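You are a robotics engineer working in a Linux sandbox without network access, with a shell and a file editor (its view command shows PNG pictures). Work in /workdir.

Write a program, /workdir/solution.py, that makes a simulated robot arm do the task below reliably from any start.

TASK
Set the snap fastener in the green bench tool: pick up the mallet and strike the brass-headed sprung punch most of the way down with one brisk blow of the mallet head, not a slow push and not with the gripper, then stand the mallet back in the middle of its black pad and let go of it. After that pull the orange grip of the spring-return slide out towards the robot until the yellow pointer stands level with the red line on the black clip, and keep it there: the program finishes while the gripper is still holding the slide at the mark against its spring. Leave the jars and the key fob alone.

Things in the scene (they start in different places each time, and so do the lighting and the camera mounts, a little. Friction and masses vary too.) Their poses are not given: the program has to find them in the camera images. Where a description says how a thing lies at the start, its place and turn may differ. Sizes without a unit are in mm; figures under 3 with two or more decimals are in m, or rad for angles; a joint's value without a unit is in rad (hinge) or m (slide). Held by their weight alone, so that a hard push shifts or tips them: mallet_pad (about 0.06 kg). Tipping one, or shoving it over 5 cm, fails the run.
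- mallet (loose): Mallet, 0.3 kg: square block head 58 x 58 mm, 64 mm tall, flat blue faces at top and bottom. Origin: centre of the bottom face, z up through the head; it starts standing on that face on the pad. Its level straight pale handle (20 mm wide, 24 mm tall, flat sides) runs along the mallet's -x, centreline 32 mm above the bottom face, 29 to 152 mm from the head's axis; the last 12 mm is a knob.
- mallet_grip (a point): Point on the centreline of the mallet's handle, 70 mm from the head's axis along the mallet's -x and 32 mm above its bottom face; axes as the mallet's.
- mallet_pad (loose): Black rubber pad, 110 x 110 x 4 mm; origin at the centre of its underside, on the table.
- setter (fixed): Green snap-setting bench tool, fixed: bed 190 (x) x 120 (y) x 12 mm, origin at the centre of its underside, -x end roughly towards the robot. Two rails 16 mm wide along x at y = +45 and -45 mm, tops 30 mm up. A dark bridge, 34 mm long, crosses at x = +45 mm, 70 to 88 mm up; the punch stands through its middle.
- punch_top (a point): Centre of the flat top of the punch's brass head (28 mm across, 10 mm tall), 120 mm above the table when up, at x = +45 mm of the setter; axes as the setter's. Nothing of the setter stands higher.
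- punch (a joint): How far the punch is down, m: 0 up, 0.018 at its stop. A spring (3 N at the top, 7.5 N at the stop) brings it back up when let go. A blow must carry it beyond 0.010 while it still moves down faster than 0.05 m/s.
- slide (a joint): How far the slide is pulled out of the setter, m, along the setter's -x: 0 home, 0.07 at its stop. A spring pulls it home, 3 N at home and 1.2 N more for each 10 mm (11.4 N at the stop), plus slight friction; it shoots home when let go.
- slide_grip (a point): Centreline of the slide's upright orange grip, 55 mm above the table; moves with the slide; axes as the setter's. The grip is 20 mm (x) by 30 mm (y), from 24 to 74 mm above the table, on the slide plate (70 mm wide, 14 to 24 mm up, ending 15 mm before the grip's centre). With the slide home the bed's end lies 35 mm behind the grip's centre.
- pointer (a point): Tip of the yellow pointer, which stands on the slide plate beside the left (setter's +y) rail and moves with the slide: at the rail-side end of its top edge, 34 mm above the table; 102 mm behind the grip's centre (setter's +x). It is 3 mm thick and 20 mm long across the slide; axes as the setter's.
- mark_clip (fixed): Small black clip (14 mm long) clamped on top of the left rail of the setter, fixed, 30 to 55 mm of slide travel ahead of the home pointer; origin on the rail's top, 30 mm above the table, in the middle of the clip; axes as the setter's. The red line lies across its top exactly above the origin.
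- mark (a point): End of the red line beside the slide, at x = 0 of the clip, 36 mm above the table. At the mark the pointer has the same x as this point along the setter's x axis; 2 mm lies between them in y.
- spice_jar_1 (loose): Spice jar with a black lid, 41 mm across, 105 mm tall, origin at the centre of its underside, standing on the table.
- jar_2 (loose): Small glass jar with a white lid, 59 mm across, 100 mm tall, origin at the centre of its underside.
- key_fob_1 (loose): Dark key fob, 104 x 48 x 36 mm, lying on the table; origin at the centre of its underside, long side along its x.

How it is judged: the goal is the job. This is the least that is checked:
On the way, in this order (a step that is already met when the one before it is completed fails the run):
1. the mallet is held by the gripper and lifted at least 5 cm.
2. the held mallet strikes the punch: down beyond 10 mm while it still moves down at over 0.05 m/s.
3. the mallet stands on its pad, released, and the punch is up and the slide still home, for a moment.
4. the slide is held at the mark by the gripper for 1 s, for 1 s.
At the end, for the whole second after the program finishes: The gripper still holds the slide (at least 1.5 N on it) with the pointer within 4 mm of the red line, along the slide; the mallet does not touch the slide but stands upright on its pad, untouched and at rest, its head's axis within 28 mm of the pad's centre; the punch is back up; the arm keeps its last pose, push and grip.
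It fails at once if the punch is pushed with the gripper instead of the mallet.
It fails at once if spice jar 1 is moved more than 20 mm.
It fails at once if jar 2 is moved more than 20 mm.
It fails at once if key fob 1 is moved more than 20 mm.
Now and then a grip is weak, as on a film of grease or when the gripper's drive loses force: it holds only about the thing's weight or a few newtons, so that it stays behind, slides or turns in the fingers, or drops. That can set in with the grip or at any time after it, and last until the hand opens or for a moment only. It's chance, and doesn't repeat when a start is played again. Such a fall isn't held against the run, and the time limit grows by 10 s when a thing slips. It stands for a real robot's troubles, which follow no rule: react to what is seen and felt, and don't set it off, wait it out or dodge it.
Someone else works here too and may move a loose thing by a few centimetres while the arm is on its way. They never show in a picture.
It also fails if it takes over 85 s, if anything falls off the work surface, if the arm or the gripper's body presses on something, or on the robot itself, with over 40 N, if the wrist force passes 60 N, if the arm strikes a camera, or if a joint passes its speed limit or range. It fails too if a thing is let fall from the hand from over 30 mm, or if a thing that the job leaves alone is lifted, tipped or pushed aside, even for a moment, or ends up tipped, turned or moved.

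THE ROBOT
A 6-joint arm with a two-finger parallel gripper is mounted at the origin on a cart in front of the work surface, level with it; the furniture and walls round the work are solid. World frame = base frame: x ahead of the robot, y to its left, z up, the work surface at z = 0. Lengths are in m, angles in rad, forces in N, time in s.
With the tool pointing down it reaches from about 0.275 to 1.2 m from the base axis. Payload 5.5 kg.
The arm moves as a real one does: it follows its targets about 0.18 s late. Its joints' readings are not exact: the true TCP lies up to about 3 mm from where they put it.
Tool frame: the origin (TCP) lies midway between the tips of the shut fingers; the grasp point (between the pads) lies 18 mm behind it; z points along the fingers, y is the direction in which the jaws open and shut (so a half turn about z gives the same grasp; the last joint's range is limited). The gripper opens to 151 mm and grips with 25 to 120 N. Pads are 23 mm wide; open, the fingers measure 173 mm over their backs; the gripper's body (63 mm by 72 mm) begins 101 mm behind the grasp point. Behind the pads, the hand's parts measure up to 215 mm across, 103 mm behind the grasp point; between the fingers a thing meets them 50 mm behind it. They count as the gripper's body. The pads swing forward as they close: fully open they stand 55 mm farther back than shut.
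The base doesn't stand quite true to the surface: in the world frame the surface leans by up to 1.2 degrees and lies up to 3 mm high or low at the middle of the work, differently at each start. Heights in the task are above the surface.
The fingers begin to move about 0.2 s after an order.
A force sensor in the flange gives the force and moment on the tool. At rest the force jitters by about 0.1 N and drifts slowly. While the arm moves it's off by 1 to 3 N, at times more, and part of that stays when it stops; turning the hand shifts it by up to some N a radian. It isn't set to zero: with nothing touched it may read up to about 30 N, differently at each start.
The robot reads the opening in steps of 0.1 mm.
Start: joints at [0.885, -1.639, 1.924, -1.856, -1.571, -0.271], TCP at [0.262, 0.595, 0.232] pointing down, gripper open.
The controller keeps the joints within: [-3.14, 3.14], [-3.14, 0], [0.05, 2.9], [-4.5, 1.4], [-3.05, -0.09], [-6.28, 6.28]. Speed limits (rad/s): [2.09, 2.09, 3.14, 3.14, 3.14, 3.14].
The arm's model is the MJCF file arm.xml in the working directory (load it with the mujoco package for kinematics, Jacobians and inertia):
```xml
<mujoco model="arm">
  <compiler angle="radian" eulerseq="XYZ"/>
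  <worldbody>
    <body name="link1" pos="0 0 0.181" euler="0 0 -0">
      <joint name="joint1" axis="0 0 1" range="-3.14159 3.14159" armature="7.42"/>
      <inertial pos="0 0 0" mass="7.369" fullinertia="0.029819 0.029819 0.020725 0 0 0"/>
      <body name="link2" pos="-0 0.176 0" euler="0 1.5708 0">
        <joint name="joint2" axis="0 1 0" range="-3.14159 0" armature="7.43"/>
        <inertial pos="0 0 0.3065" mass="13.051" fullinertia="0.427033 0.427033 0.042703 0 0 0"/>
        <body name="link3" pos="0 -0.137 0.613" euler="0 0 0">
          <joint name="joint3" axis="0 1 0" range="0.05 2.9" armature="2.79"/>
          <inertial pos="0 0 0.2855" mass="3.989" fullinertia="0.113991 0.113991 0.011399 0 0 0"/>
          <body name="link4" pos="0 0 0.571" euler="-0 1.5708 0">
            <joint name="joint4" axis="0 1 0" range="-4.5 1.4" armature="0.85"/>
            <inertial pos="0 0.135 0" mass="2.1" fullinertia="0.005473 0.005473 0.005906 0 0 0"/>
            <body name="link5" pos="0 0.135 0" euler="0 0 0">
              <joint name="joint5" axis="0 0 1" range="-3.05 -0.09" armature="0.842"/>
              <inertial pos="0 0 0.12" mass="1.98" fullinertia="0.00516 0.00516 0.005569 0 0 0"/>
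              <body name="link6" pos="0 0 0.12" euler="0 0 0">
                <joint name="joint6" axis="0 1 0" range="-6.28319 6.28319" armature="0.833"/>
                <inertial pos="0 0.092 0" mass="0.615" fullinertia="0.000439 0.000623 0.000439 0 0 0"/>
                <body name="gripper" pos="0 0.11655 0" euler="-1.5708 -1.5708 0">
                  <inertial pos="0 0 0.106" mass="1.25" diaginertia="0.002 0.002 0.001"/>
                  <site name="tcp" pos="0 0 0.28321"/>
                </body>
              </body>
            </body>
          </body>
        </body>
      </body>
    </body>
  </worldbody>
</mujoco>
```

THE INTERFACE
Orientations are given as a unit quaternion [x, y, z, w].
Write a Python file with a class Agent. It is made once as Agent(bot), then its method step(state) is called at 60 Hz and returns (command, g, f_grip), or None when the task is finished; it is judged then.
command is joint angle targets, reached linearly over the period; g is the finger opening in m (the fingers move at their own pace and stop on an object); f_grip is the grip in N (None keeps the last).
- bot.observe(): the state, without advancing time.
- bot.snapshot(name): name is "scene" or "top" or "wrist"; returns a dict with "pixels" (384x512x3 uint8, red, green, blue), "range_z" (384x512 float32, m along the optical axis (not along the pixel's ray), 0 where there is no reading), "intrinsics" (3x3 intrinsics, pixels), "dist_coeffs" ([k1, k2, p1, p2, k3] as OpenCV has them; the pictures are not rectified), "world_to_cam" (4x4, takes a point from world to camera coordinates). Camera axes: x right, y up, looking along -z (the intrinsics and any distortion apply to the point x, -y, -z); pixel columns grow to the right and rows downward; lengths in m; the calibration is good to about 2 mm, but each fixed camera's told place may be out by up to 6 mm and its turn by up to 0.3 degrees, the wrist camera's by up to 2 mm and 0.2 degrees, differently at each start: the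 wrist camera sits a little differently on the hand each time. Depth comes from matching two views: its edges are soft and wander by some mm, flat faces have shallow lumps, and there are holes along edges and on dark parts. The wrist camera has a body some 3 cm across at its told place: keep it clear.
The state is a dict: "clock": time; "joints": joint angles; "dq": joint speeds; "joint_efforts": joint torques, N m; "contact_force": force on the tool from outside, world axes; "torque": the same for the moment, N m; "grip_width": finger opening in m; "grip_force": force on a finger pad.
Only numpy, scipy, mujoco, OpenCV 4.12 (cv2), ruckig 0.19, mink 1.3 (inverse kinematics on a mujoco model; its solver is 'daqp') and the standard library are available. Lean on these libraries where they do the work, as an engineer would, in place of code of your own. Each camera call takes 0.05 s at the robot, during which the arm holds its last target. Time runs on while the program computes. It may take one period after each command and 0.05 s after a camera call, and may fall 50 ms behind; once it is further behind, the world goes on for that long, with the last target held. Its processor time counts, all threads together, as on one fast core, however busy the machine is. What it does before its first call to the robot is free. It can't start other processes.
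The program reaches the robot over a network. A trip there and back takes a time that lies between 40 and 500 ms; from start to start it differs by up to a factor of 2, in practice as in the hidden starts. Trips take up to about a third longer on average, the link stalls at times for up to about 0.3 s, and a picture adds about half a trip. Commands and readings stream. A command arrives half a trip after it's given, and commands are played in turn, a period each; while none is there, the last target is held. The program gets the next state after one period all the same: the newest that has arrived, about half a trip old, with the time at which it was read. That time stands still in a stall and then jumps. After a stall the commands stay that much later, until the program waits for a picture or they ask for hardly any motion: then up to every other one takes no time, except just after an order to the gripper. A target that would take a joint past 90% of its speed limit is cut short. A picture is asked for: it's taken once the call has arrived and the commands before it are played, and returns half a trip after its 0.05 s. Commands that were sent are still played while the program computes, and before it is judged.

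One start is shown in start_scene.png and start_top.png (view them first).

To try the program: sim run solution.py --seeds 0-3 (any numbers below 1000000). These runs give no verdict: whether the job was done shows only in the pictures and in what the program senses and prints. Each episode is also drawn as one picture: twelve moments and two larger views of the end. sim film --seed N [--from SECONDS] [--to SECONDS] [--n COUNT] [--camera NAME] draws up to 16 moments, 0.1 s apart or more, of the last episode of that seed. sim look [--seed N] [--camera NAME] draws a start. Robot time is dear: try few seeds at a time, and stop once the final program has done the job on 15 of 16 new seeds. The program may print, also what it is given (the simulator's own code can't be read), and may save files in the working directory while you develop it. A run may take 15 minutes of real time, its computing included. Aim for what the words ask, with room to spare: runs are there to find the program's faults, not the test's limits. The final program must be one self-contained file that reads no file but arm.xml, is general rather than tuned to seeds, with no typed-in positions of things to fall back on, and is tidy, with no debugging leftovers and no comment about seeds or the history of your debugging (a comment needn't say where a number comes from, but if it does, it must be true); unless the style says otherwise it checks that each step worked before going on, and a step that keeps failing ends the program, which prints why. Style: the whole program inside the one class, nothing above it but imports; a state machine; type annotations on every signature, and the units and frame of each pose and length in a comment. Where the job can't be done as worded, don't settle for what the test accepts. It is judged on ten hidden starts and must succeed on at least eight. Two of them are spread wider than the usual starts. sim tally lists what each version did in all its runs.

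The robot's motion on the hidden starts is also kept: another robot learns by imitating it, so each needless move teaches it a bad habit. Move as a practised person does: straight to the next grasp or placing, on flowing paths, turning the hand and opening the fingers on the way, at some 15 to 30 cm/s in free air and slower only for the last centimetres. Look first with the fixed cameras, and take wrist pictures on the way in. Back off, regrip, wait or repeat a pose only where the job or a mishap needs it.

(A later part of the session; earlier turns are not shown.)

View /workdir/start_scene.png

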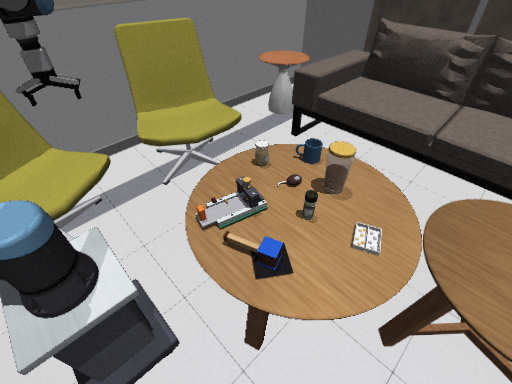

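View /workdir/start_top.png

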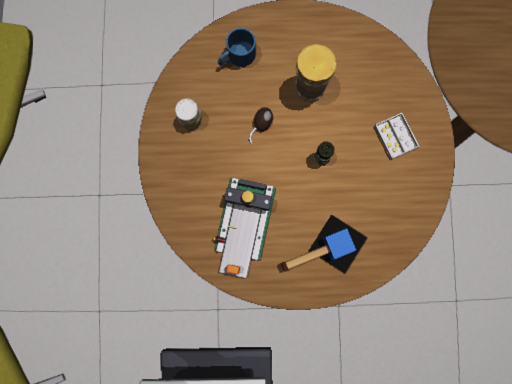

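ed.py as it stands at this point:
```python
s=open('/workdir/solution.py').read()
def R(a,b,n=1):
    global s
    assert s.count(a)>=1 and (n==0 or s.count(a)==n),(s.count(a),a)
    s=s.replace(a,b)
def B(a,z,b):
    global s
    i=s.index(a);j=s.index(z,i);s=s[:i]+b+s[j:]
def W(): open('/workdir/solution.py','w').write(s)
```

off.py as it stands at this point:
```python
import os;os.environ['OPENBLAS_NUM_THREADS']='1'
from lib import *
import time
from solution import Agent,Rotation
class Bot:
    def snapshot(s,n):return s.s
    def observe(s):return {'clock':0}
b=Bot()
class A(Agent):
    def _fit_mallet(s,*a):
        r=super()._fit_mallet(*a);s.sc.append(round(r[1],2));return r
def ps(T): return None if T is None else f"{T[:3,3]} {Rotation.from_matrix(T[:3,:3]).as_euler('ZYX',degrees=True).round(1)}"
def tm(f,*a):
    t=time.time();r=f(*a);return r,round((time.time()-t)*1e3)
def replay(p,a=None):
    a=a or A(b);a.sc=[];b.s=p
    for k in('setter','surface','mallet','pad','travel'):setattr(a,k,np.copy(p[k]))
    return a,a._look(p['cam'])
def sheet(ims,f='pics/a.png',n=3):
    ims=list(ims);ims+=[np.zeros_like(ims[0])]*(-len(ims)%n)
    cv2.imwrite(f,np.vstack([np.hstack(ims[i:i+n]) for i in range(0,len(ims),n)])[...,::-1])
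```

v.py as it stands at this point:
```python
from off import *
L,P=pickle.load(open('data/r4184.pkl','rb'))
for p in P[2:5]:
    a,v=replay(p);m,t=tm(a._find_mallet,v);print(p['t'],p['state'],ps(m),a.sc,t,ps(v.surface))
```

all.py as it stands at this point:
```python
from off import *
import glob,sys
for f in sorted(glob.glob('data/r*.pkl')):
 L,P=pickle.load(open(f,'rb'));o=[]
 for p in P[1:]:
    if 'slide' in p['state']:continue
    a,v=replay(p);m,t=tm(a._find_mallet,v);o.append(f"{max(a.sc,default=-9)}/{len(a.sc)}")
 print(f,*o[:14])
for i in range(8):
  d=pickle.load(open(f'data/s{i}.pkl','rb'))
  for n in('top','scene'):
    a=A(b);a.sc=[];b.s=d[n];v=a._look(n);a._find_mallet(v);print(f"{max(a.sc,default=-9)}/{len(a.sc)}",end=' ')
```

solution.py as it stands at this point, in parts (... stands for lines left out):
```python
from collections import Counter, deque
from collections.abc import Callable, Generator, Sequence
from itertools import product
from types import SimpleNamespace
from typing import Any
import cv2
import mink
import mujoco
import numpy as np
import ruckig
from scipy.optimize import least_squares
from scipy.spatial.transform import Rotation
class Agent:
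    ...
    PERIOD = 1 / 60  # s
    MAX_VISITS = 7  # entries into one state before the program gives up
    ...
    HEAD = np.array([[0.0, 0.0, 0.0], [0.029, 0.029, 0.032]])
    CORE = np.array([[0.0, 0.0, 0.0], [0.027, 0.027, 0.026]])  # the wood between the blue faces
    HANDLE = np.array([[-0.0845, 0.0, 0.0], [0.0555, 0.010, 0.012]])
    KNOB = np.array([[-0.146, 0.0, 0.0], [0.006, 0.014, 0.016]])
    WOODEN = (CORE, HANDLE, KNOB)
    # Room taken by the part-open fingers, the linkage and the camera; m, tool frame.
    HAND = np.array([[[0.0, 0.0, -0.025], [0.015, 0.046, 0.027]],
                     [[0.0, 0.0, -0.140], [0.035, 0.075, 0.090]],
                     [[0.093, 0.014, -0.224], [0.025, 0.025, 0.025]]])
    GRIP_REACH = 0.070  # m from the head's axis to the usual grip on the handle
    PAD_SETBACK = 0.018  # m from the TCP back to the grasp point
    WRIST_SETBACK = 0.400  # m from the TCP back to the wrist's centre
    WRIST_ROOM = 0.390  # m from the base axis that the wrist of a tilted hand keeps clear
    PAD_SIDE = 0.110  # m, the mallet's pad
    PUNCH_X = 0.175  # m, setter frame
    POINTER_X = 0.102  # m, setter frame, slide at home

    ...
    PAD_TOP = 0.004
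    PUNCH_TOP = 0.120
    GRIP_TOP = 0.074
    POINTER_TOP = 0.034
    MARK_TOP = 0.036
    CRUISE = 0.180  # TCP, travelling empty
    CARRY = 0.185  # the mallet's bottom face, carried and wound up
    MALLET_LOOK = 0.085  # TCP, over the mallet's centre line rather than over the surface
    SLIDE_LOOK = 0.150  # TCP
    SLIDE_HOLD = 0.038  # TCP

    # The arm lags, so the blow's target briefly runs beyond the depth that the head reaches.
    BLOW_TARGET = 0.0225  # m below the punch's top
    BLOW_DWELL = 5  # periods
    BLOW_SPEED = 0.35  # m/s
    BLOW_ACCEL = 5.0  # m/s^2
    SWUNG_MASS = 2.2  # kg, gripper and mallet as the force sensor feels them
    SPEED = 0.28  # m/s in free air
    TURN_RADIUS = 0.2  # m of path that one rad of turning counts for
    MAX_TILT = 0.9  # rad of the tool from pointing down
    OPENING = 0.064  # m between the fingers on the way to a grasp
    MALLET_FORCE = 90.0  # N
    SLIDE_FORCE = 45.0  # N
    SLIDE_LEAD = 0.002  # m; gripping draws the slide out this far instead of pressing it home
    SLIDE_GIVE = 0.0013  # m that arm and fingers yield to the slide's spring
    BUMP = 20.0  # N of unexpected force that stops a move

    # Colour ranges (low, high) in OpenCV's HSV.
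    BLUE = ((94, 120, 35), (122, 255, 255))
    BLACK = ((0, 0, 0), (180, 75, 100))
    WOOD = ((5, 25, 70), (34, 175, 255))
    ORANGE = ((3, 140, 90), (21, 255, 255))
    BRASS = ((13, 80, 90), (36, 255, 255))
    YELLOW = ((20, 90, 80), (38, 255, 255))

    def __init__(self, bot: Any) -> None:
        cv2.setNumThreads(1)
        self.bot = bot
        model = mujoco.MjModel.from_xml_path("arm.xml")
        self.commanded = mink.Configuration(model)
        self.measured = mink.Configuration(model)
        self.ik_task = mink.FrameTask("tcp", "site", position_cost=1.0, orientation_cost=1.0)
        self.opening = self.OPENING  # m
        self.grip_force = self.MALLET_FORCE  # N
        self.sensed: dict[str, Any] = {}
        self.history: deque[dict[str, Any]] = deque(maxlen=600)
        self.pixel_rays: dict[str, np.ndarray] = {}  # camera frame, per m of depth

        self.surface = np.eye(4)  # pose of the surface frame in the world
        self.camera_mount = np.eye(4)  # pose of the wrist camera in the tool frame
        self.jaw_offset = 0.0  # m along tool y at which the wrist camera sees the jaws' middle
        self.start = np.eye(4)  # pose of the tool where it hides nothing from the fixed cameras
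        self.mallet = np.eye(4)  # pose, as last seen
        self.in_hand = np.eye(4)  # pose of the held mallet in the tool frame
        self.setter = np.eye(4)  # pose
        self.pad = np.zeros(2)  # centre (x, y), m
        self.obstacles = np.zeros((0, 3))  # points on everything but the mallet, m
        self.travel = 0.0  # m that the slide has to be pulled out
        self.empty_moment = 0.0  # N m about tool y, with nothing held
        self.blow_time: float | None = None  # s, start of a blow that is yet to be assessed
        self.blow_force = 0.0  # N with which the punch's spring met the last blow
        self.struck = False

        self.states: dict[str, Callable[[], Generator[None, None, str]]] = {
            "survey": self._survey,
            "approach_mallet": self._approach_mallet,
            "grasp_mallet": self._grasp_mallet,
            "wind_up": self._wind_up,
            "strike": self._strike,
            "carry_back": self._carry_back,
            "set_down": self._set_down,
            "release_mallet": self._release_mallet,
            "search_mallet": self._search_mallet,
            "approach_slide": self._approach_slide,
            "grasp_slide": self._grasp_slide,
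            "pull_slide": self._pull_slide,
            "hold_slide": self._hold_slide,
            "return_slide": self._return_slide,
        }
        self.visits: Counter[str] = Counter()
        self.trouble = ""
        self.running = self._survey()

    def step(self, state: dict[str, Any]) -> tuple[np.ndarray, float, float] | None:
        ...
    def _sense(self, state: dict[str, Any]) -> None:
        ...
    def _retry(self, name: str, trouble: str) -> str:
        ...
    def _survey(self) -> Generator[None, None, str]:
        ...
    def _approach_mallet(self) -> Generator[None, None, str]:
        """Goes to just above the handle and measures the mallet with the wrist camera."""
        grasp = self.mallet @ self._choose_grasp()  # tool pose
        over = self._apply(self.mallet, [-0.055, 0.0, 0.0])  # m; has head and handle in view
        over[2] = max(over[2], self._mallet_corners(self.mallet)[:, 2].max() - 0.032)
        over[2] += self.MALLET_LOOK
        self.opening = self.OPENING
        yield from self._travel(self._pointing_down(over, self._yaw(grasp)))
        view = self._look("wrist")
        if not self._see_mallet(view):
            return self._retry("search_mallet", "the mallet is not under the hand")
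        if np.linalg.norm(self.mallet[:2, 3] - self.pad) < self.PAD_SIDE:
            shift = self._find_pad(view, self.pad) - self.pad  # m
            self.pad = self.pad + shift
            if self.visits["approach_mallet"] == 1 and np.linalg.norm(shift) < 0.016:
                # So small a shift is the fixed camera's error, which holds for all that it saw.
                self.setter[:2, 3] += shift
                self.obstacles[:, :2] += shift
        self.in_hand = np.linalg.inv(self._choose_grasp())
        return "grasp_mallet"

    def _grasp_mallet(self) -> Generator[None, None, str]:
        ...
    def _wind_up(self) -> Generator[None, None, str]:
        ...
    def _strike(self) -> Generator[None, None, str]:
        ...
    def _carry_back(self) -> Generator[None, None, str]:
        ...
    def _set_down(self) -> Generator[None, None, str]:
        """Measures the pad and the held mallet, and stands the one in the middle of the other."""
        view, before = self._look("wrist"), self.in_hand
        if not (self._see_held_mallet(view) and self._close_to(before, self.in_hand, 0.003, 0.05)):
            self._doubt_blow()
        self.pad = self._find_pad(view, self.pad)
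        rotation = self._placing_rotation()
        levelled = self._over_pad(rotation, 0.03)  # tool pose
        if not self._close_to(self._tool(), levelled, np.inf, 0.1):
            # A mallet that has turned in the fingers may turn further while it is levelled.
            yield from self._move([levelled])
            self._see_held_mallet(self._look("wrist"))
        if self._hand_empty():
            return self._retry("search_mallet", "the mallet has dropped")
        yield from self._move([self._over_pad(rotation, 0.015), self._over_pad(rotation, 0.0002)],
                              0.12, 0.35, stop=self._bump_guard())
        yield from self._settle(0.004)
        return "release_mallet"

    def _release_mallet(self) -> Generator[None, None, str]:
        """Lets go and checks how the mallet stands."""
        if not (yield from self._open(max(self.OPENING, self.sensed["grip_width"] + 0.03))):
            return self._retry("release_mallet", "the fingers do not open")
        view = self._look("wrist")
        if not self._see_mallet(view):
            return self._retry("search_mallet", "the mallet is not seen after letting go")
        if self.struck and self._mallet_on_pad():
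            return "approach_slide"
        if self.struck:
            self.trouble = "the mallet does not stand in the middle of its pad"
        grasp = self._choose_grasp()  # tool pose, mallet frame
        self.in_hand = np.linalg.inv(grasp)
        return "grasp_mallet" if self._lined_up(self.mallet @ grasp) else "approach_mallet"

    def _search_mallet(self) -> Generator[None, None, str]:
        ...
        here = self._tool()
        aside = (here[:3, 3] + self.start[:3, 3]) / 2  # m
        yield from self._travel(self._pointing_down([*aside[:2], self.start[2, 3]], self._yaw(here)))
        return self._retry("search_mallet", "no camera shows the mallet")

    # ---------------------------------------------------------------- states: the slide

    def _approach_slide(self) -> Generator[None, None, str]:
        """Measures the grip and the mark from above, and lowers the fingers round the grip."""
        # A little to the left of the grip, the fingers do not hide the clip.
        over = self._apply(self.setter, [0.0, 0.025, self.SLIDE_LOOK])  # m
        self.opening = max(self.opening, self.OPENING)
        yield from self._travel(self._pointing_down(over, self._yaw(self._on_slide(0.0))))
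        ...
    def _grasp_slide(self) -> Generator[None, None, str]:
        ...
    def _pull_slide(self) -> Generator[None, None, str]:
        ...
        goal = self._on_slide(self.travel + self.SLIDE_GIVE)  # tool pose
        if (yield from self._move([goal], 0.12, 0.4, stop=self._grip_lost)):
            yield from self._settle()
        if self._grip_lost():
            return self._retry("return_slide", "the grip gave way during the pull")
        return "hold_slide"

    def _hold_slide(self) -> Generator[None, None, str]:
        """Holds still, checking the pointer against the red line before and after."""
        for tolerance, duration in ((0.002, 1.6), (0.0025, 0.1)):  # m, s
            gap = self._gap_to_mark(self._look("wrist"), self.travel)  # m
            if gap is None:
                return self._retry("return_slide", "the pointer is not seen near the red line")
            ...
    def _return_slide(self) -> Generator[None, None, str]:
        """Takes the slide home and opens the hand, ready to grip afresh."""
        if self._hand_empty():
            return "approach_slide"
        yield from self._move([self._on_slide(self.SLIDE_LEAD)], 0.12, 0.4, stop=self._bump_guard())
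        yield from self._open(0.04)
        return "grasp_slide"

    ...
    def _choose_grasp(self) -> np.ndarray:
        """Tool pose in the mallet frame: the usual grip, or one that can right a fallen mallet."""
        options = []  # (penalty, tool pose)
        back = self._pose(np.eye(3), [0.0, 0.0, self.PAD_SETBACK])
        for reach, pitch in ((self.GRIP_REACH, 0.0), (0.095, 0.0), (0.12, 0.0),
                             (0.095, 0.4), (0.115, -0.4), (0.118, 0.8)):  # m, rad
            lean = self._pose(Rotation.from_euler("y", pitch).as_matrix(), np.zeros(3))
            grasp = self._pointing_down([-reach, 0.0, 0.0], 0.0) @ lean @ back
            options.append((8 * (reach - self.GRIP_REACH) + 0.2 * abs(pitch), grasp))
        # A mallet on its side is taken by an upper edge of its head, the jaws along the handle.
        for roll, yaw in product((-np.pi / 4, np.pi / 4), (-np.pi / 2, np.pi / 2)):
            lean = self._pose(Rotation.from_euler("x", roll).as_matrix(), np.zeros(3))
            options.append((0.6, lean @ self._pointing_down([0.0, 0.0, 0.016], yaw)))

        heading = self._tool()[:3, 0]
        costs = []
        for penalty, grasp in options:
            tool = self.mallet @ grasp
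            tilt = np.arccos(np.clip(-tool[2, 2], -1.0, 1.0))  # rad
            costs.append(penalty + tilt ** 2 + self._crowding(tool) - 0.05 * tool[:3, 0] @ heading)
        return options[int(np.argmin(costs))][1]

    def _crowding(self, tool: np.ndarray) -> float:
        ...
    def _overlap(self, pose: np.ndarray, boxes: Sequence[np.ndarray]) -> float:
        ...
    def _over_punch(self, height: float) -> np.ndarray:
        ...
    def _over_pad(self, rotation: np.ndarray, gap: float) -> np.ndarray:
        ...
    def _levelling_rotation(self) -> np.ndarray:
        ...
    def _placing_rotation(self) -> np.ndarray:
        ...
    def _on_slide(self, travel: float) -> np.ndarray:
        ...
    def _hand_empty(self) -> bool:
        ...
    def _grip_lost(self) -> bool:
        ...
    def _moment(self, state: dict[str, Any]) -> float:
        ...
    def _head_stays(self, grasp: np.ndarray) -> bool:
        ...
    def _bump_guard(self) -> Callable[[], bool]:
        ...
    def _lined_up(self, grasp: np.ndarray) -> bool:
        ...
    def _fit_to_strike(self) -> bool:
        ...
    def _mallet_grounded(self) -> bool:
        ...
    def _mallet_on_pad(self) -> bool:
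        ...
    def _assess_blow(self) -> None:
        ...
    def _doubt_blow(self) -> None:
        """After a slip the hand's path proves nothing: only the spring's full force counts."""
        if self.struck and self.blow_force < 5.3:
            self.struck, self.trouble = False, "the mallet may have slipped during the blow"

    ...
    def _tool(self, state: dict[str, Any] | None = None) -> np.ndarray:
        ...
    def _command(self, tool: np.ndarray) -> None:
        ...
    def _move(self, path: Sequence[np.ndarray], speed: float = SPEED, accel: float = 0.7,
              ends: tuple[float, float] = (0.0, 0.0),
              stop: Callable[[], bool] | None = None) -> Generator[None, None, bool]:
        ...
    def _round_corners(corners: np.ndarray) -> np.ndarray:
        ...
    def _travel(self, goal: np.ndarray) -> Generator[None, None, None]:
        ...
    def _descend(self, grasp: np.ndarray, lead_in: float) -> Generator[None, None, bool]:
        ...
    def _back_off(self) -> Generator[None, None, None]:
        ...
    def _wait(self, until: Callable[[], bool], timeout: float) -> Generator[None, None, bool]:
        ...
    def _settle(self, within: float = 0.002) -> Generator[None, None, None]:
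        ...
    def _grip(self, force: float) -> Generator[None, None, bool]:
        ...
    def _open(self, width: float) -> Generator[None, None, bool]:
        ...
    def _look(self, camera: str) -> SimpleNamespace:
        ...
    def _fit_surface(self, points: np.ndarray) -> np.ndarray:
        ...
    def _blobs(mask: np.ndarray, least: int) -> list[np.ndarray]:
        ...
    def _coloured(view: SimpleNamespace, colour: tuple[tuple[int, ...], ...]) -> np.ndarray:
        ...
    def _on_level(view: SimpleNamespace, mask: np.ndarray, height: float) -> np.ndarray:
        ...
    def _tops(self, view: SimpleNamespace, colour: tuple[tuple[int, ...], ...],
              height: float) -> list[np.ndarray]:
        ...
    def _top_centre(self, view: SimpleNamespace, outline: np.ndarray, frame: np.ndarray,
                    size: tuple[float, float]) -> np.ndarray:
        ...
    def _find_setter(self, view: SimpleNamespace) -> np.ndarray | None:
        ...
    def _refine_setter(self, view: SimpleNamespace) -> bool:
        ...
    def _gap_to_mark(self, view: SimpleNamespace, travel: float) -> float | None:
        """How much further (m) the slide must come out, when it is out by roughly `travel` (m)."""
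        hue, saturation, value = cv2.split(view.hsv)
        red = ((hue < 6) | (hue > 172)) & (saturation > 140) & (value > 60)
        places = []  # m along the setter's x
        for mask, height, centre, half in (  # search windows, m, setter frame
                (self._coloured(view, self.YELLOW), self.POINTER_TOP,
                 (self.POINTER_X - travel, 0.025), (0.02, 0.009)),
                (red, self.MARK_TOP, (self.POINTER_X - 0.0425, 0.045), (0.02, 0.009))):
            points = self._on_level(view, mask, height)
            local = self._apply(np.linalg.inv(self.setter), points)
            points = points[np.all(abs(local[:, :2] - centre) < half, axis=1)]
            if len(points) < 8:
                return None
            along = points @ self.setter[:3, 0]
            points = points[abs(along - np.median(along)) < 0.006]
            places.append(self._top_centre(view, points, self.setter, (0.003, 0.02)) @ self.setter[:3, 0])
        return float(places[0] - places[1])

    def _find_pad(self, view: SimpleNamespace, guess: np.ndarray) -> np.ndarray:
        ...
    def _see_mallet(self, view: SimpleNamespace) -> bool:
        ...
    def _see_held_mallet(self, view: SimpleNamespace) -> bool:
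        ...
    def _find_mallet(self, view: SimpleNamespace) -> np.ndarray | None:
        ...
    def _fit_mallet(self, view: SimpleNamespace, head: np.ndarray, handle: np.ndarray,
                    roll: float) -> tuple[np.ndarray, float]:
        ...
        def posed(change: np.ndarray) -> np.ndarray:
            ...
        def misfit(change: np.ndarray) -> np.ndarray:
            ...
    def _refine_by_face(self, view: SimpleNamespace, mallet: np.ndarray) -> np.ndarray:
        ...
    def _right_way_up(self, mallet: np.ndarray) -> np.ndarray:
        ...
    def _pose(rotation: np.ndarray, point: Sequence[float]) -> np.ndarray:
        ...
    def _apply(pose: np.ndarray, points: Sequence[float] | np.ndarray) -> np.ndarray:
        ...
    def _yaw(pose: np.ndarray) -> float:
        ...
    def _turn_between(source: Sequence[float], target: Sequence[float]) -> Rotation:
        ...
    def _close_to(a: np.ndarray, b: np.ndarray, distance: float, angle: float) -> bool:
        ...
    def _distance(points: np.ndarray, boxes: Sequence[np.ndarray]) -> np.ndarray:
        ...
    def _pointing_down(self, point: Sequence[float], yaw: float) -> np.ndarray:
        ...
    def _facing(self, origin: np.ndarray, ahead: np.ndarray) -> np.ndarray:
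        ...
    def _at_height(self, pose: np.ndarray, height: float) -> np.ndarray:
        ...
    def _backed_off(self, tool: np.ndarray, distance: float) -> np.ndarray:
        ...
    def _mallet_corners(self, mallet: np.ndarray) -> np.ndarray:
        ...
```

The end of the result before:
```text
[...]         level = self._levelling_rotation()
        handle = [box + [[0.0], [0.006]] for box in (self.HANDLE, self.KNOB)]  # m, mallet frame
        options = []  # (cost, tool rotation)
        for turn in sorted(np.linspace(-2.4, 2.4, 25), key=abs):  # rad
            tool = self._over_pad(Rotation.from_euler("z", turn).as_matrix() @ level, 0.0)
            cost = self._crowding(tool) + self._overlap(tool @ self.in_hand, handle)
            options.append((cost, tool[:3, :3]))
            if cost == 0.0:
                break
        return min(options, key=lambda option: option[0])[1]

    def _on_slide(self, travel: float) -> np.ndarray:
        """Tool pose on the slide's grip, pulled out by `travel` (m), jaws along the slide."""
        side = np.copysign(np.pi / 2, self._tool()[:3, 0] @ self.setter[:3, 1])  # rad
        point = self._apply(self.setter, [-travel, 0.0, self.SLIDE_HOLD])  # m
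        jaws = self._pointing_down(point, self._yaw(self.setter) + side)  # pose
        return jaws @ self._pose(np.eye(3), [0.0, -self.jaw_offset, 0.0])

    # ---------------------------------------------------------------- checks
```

```bash
cd /workdir; python - <<'E'
from ed import *
B('''        options = []  # (penalty, tool pose)''','''        heading = self._tool()''','''        on_handle = [(self.GRIP_REACH, 0.0), (0.058, 0.0), (0.095, 0.0)]  # reach (m), pitch (rad)
        on_head = []  # roll about the handle and turn of the tool, rad
        if self.mallet[2, 2] < np.cos(0.6) or np.linalg.norm(self.mallet[:2, 3] - self.pad) > 0.07:
            on_handle += [(0.12, 0.0), (0.095, 0.4), (0.115, -0.4), (0.118, 0.8)]
            # A mallet on its side is taken by an upper edge of its head, jaws along the handle.
            on_head += product((-np.pi / 4, np.pi / 4), (-np.pi / 2, np.pi / 2))

        options = []  # (penalty, tool pose)
        back = self._pose(np.eye(3), [0.0, 0.0, self.PAD_SETBACK])
        for reach, pitch in on_handle:
            lean = self._pose(Rotation.from_euler("y", pitch).as_matrix(), np.zeros(3))
            grasp = self._pointing_down([-reach, 0.0, 0.0], 0.0) @ lean @ back
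            options.append((8 * abs(reach - self.GRIP_REACH) + 0.2 * abs(pitch), grasp))
        for roll, yaw in on_head:
            lean = self._pose(Rotation.from_euler("x", roll).as_matrix(), np.zeros(3))
            options.append((0.6, lean @ self._pointing_down([0.0, 0.0, 0.016], yaw)))

''')
R('self.blow_force < 5.3','self.blow_force < 4.5')
R('''        if self.struck and self._mallet_on_pad():
            return "approach_slide"
''','''        self.pad = self._find_pad(view, self.pad)
        if self.struck and self._mallet_on_pad():
            return "approach_slide"
''')
R('self._open(0.04)','self._open(max(0.045, self.sensed["grip_width"] + 0.015))')
R('ORANGE = ((3, 140, 90), (21, 255, 255))','ORANGE = ((3, 130, 60), (25, 255, 255))')
R('YELLOW = ((20, 90, 80)','YELLOW = ((18, 80, 55)')
R('(saturation > 140) & (value > 60)','(saturation > 120) & (value > 45)')
R('''    MALLET_LOOK = 0.085  # TCP, over the mallet's centre line rather than over the surface
''','')
R('''    PAD_SETBACK =''','''    MALLET_LOOK = 0.085  # m from the handle's centre line up to the TCP, for a look
    PAD_SETBACK =''')
R('.max() - 0.032)','.max() - self.HEAD[1, 2])')
R('self.trouble = ""','self.trouble = "the step keeps coming round without progress"')
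W()
E
cat > v.py <<'E'
from off import *
import glob
from collections import defaultdict
E=defaultdict(list)
for f in sorted(glob.glob('data/r*.pkl')):
 if '3813' in f or '9286' in f:continue
 L,P=pickle.load(open(f,'rb'))
 for i,p in enumerate(P[1:]):
  ref=None
  for g in(1,.6,1.3):
    q=dict(p,pixels=np.clip(p['pixels']*float(g),0,255).astype('u1'));a,v=replay(q);st=p['state'];r={}
    if st=='_survey':
        s=a._find_setter(v);r['setter']=None if s is None else np.r_[s[:2,3],s[:2,0]*.175];
        if g==1:E['setter_vs_old',1].append(1e3*np.linalg.norm(s[:2,3]-P[2]['setter'][:2,3]))
    if 'slide' not in st:
        m=a._find_mallet(v);r['mallet'+p['cam']]=None if m is None else m[:3,3]
    if st in('_set_down','_release_mallet'):
        r['pad'+st]=a._find_pad(v,a.pad)
        if g==1:
          E['padshift'+st,1].append(1e3*np.linalg.norm(r['pad'+st]-a.pad))
          for d in([.03,0],[0,-.03],[0,.03]):E['padoff'+st,1].append(1e3*np.linalg.norm(a._find_pad(v,a.pad+d)-r['pad'+st]))
    if st=='_approach_slide': r['grip']=a.setter[:2,3].copy() if a._refine_setter(v) else None;r['travel']=a._gap_to_mark(v,0)
    if st=='_hold_slide': r['gap']=a._gap_to_mark(v,float(a.travel))
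    if g==1:
      ref=r
      for k in r:
        if r[k] is None:print('none',f,i+1,st,k)
    else:
      for k in r:
        if ref[k] is not None:E[k,g].append(999 if r[k] is None else 1e3*np.linalg.norm(r[k]-ref[k]))
for k in sorted(E):print(k,len(E[k]),np.median(E[k]).round(1),np.sort(E[k])[-6:].round(1))
E
python v.py
```

```text
none data/r6236.pkl 5 _search_mallet malletwrist
none data/r6236.pkl 6 _search_mallet mallettop
none data/r8600.pkl 4 _wind_up malletwrist
none data/r8600.pkl 5 _search_mallet malletwrist
('gap', 0.6) 29 0.1 [0.3 0.3 0.3 0.4 0.6 0.7]
('gap', 1.3) 29 0.0 [0.1 0.1 0.1 0.2 0.4 0.4]
('grip', 0.6) 14 0.0 [0.  0.  0.  0.1 0.3 0.3]
('grip', 1.3) 14 0.0 [0.  0.1 0.1 0.1 0.2 0.4]
('malletscene', 0.6) 1 0.1 [0.1]
('malletscene', 1.3) 1 0.7 [0.7]
('mallettop', 0.6) 16 1.5 [1.9 2.1 2.6 3.4 3.9 7. ]
('mallettop', 1.3) 16 0.9 [1.1 1.2 1.4 2.8 3.4 3.8]
('malletwrist', 0.6) 124 0.0 [ 1.4  1.5  2.1  2.9  3.  15.9]
('malletwrist', 1.3) 124 0.0 [ 1.2  1.4  2.7  2.9  3.  15.2]
('pad_release_mallet', 0.6) 24 0.0 [0. 0. 0. 0. 0. 0.]
('pad_release_mallet', 1.3) 24 0.0 [0. 0. 0. 0. 0. 2.]
('pad_set_down', 0.6) 24 0.0 [0. 0. 0. 0. 0. 2.]
('pad_set_down', 1.3) 24 0.0 [0. 0. 0. 0. 0. 0.]
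('padoff_release_mallet', 1) 72 0.0 [2.  2.  2.  2.  2.  2.8]
('padoff_set_down', 1) 72 0.0 [ 2.   2.8  2.8  5.7  8.5 24.1]
('padshift_release_mallet', 1) 24 0.0 [0.  0.  0.  2.  2.8 2.8]
('padshift_set_down', 1) 24 0.0 [ 2.8  4.   4.5  4.5  6.3 34.4]
('setter', 0.6) 15 1.0 [1.1 1.1 1.1 1.1 1.5 1.7]
('setter', 1.3) 15 0.2 [0.6 0.7 0.7 0.8 1.2 1.2]
('setter_vs_old', 1) 15 0.7 [0.7 0.8 0.8 0.9 1.  1.1]
('travel', 0.6) 14 0.0 [0.  0.1 0.2 0.2 0.6 0.6]
('travel', 1.3) 14 0.0 [0.1 0.2 0.2 0.3 0.8 0.9]
```

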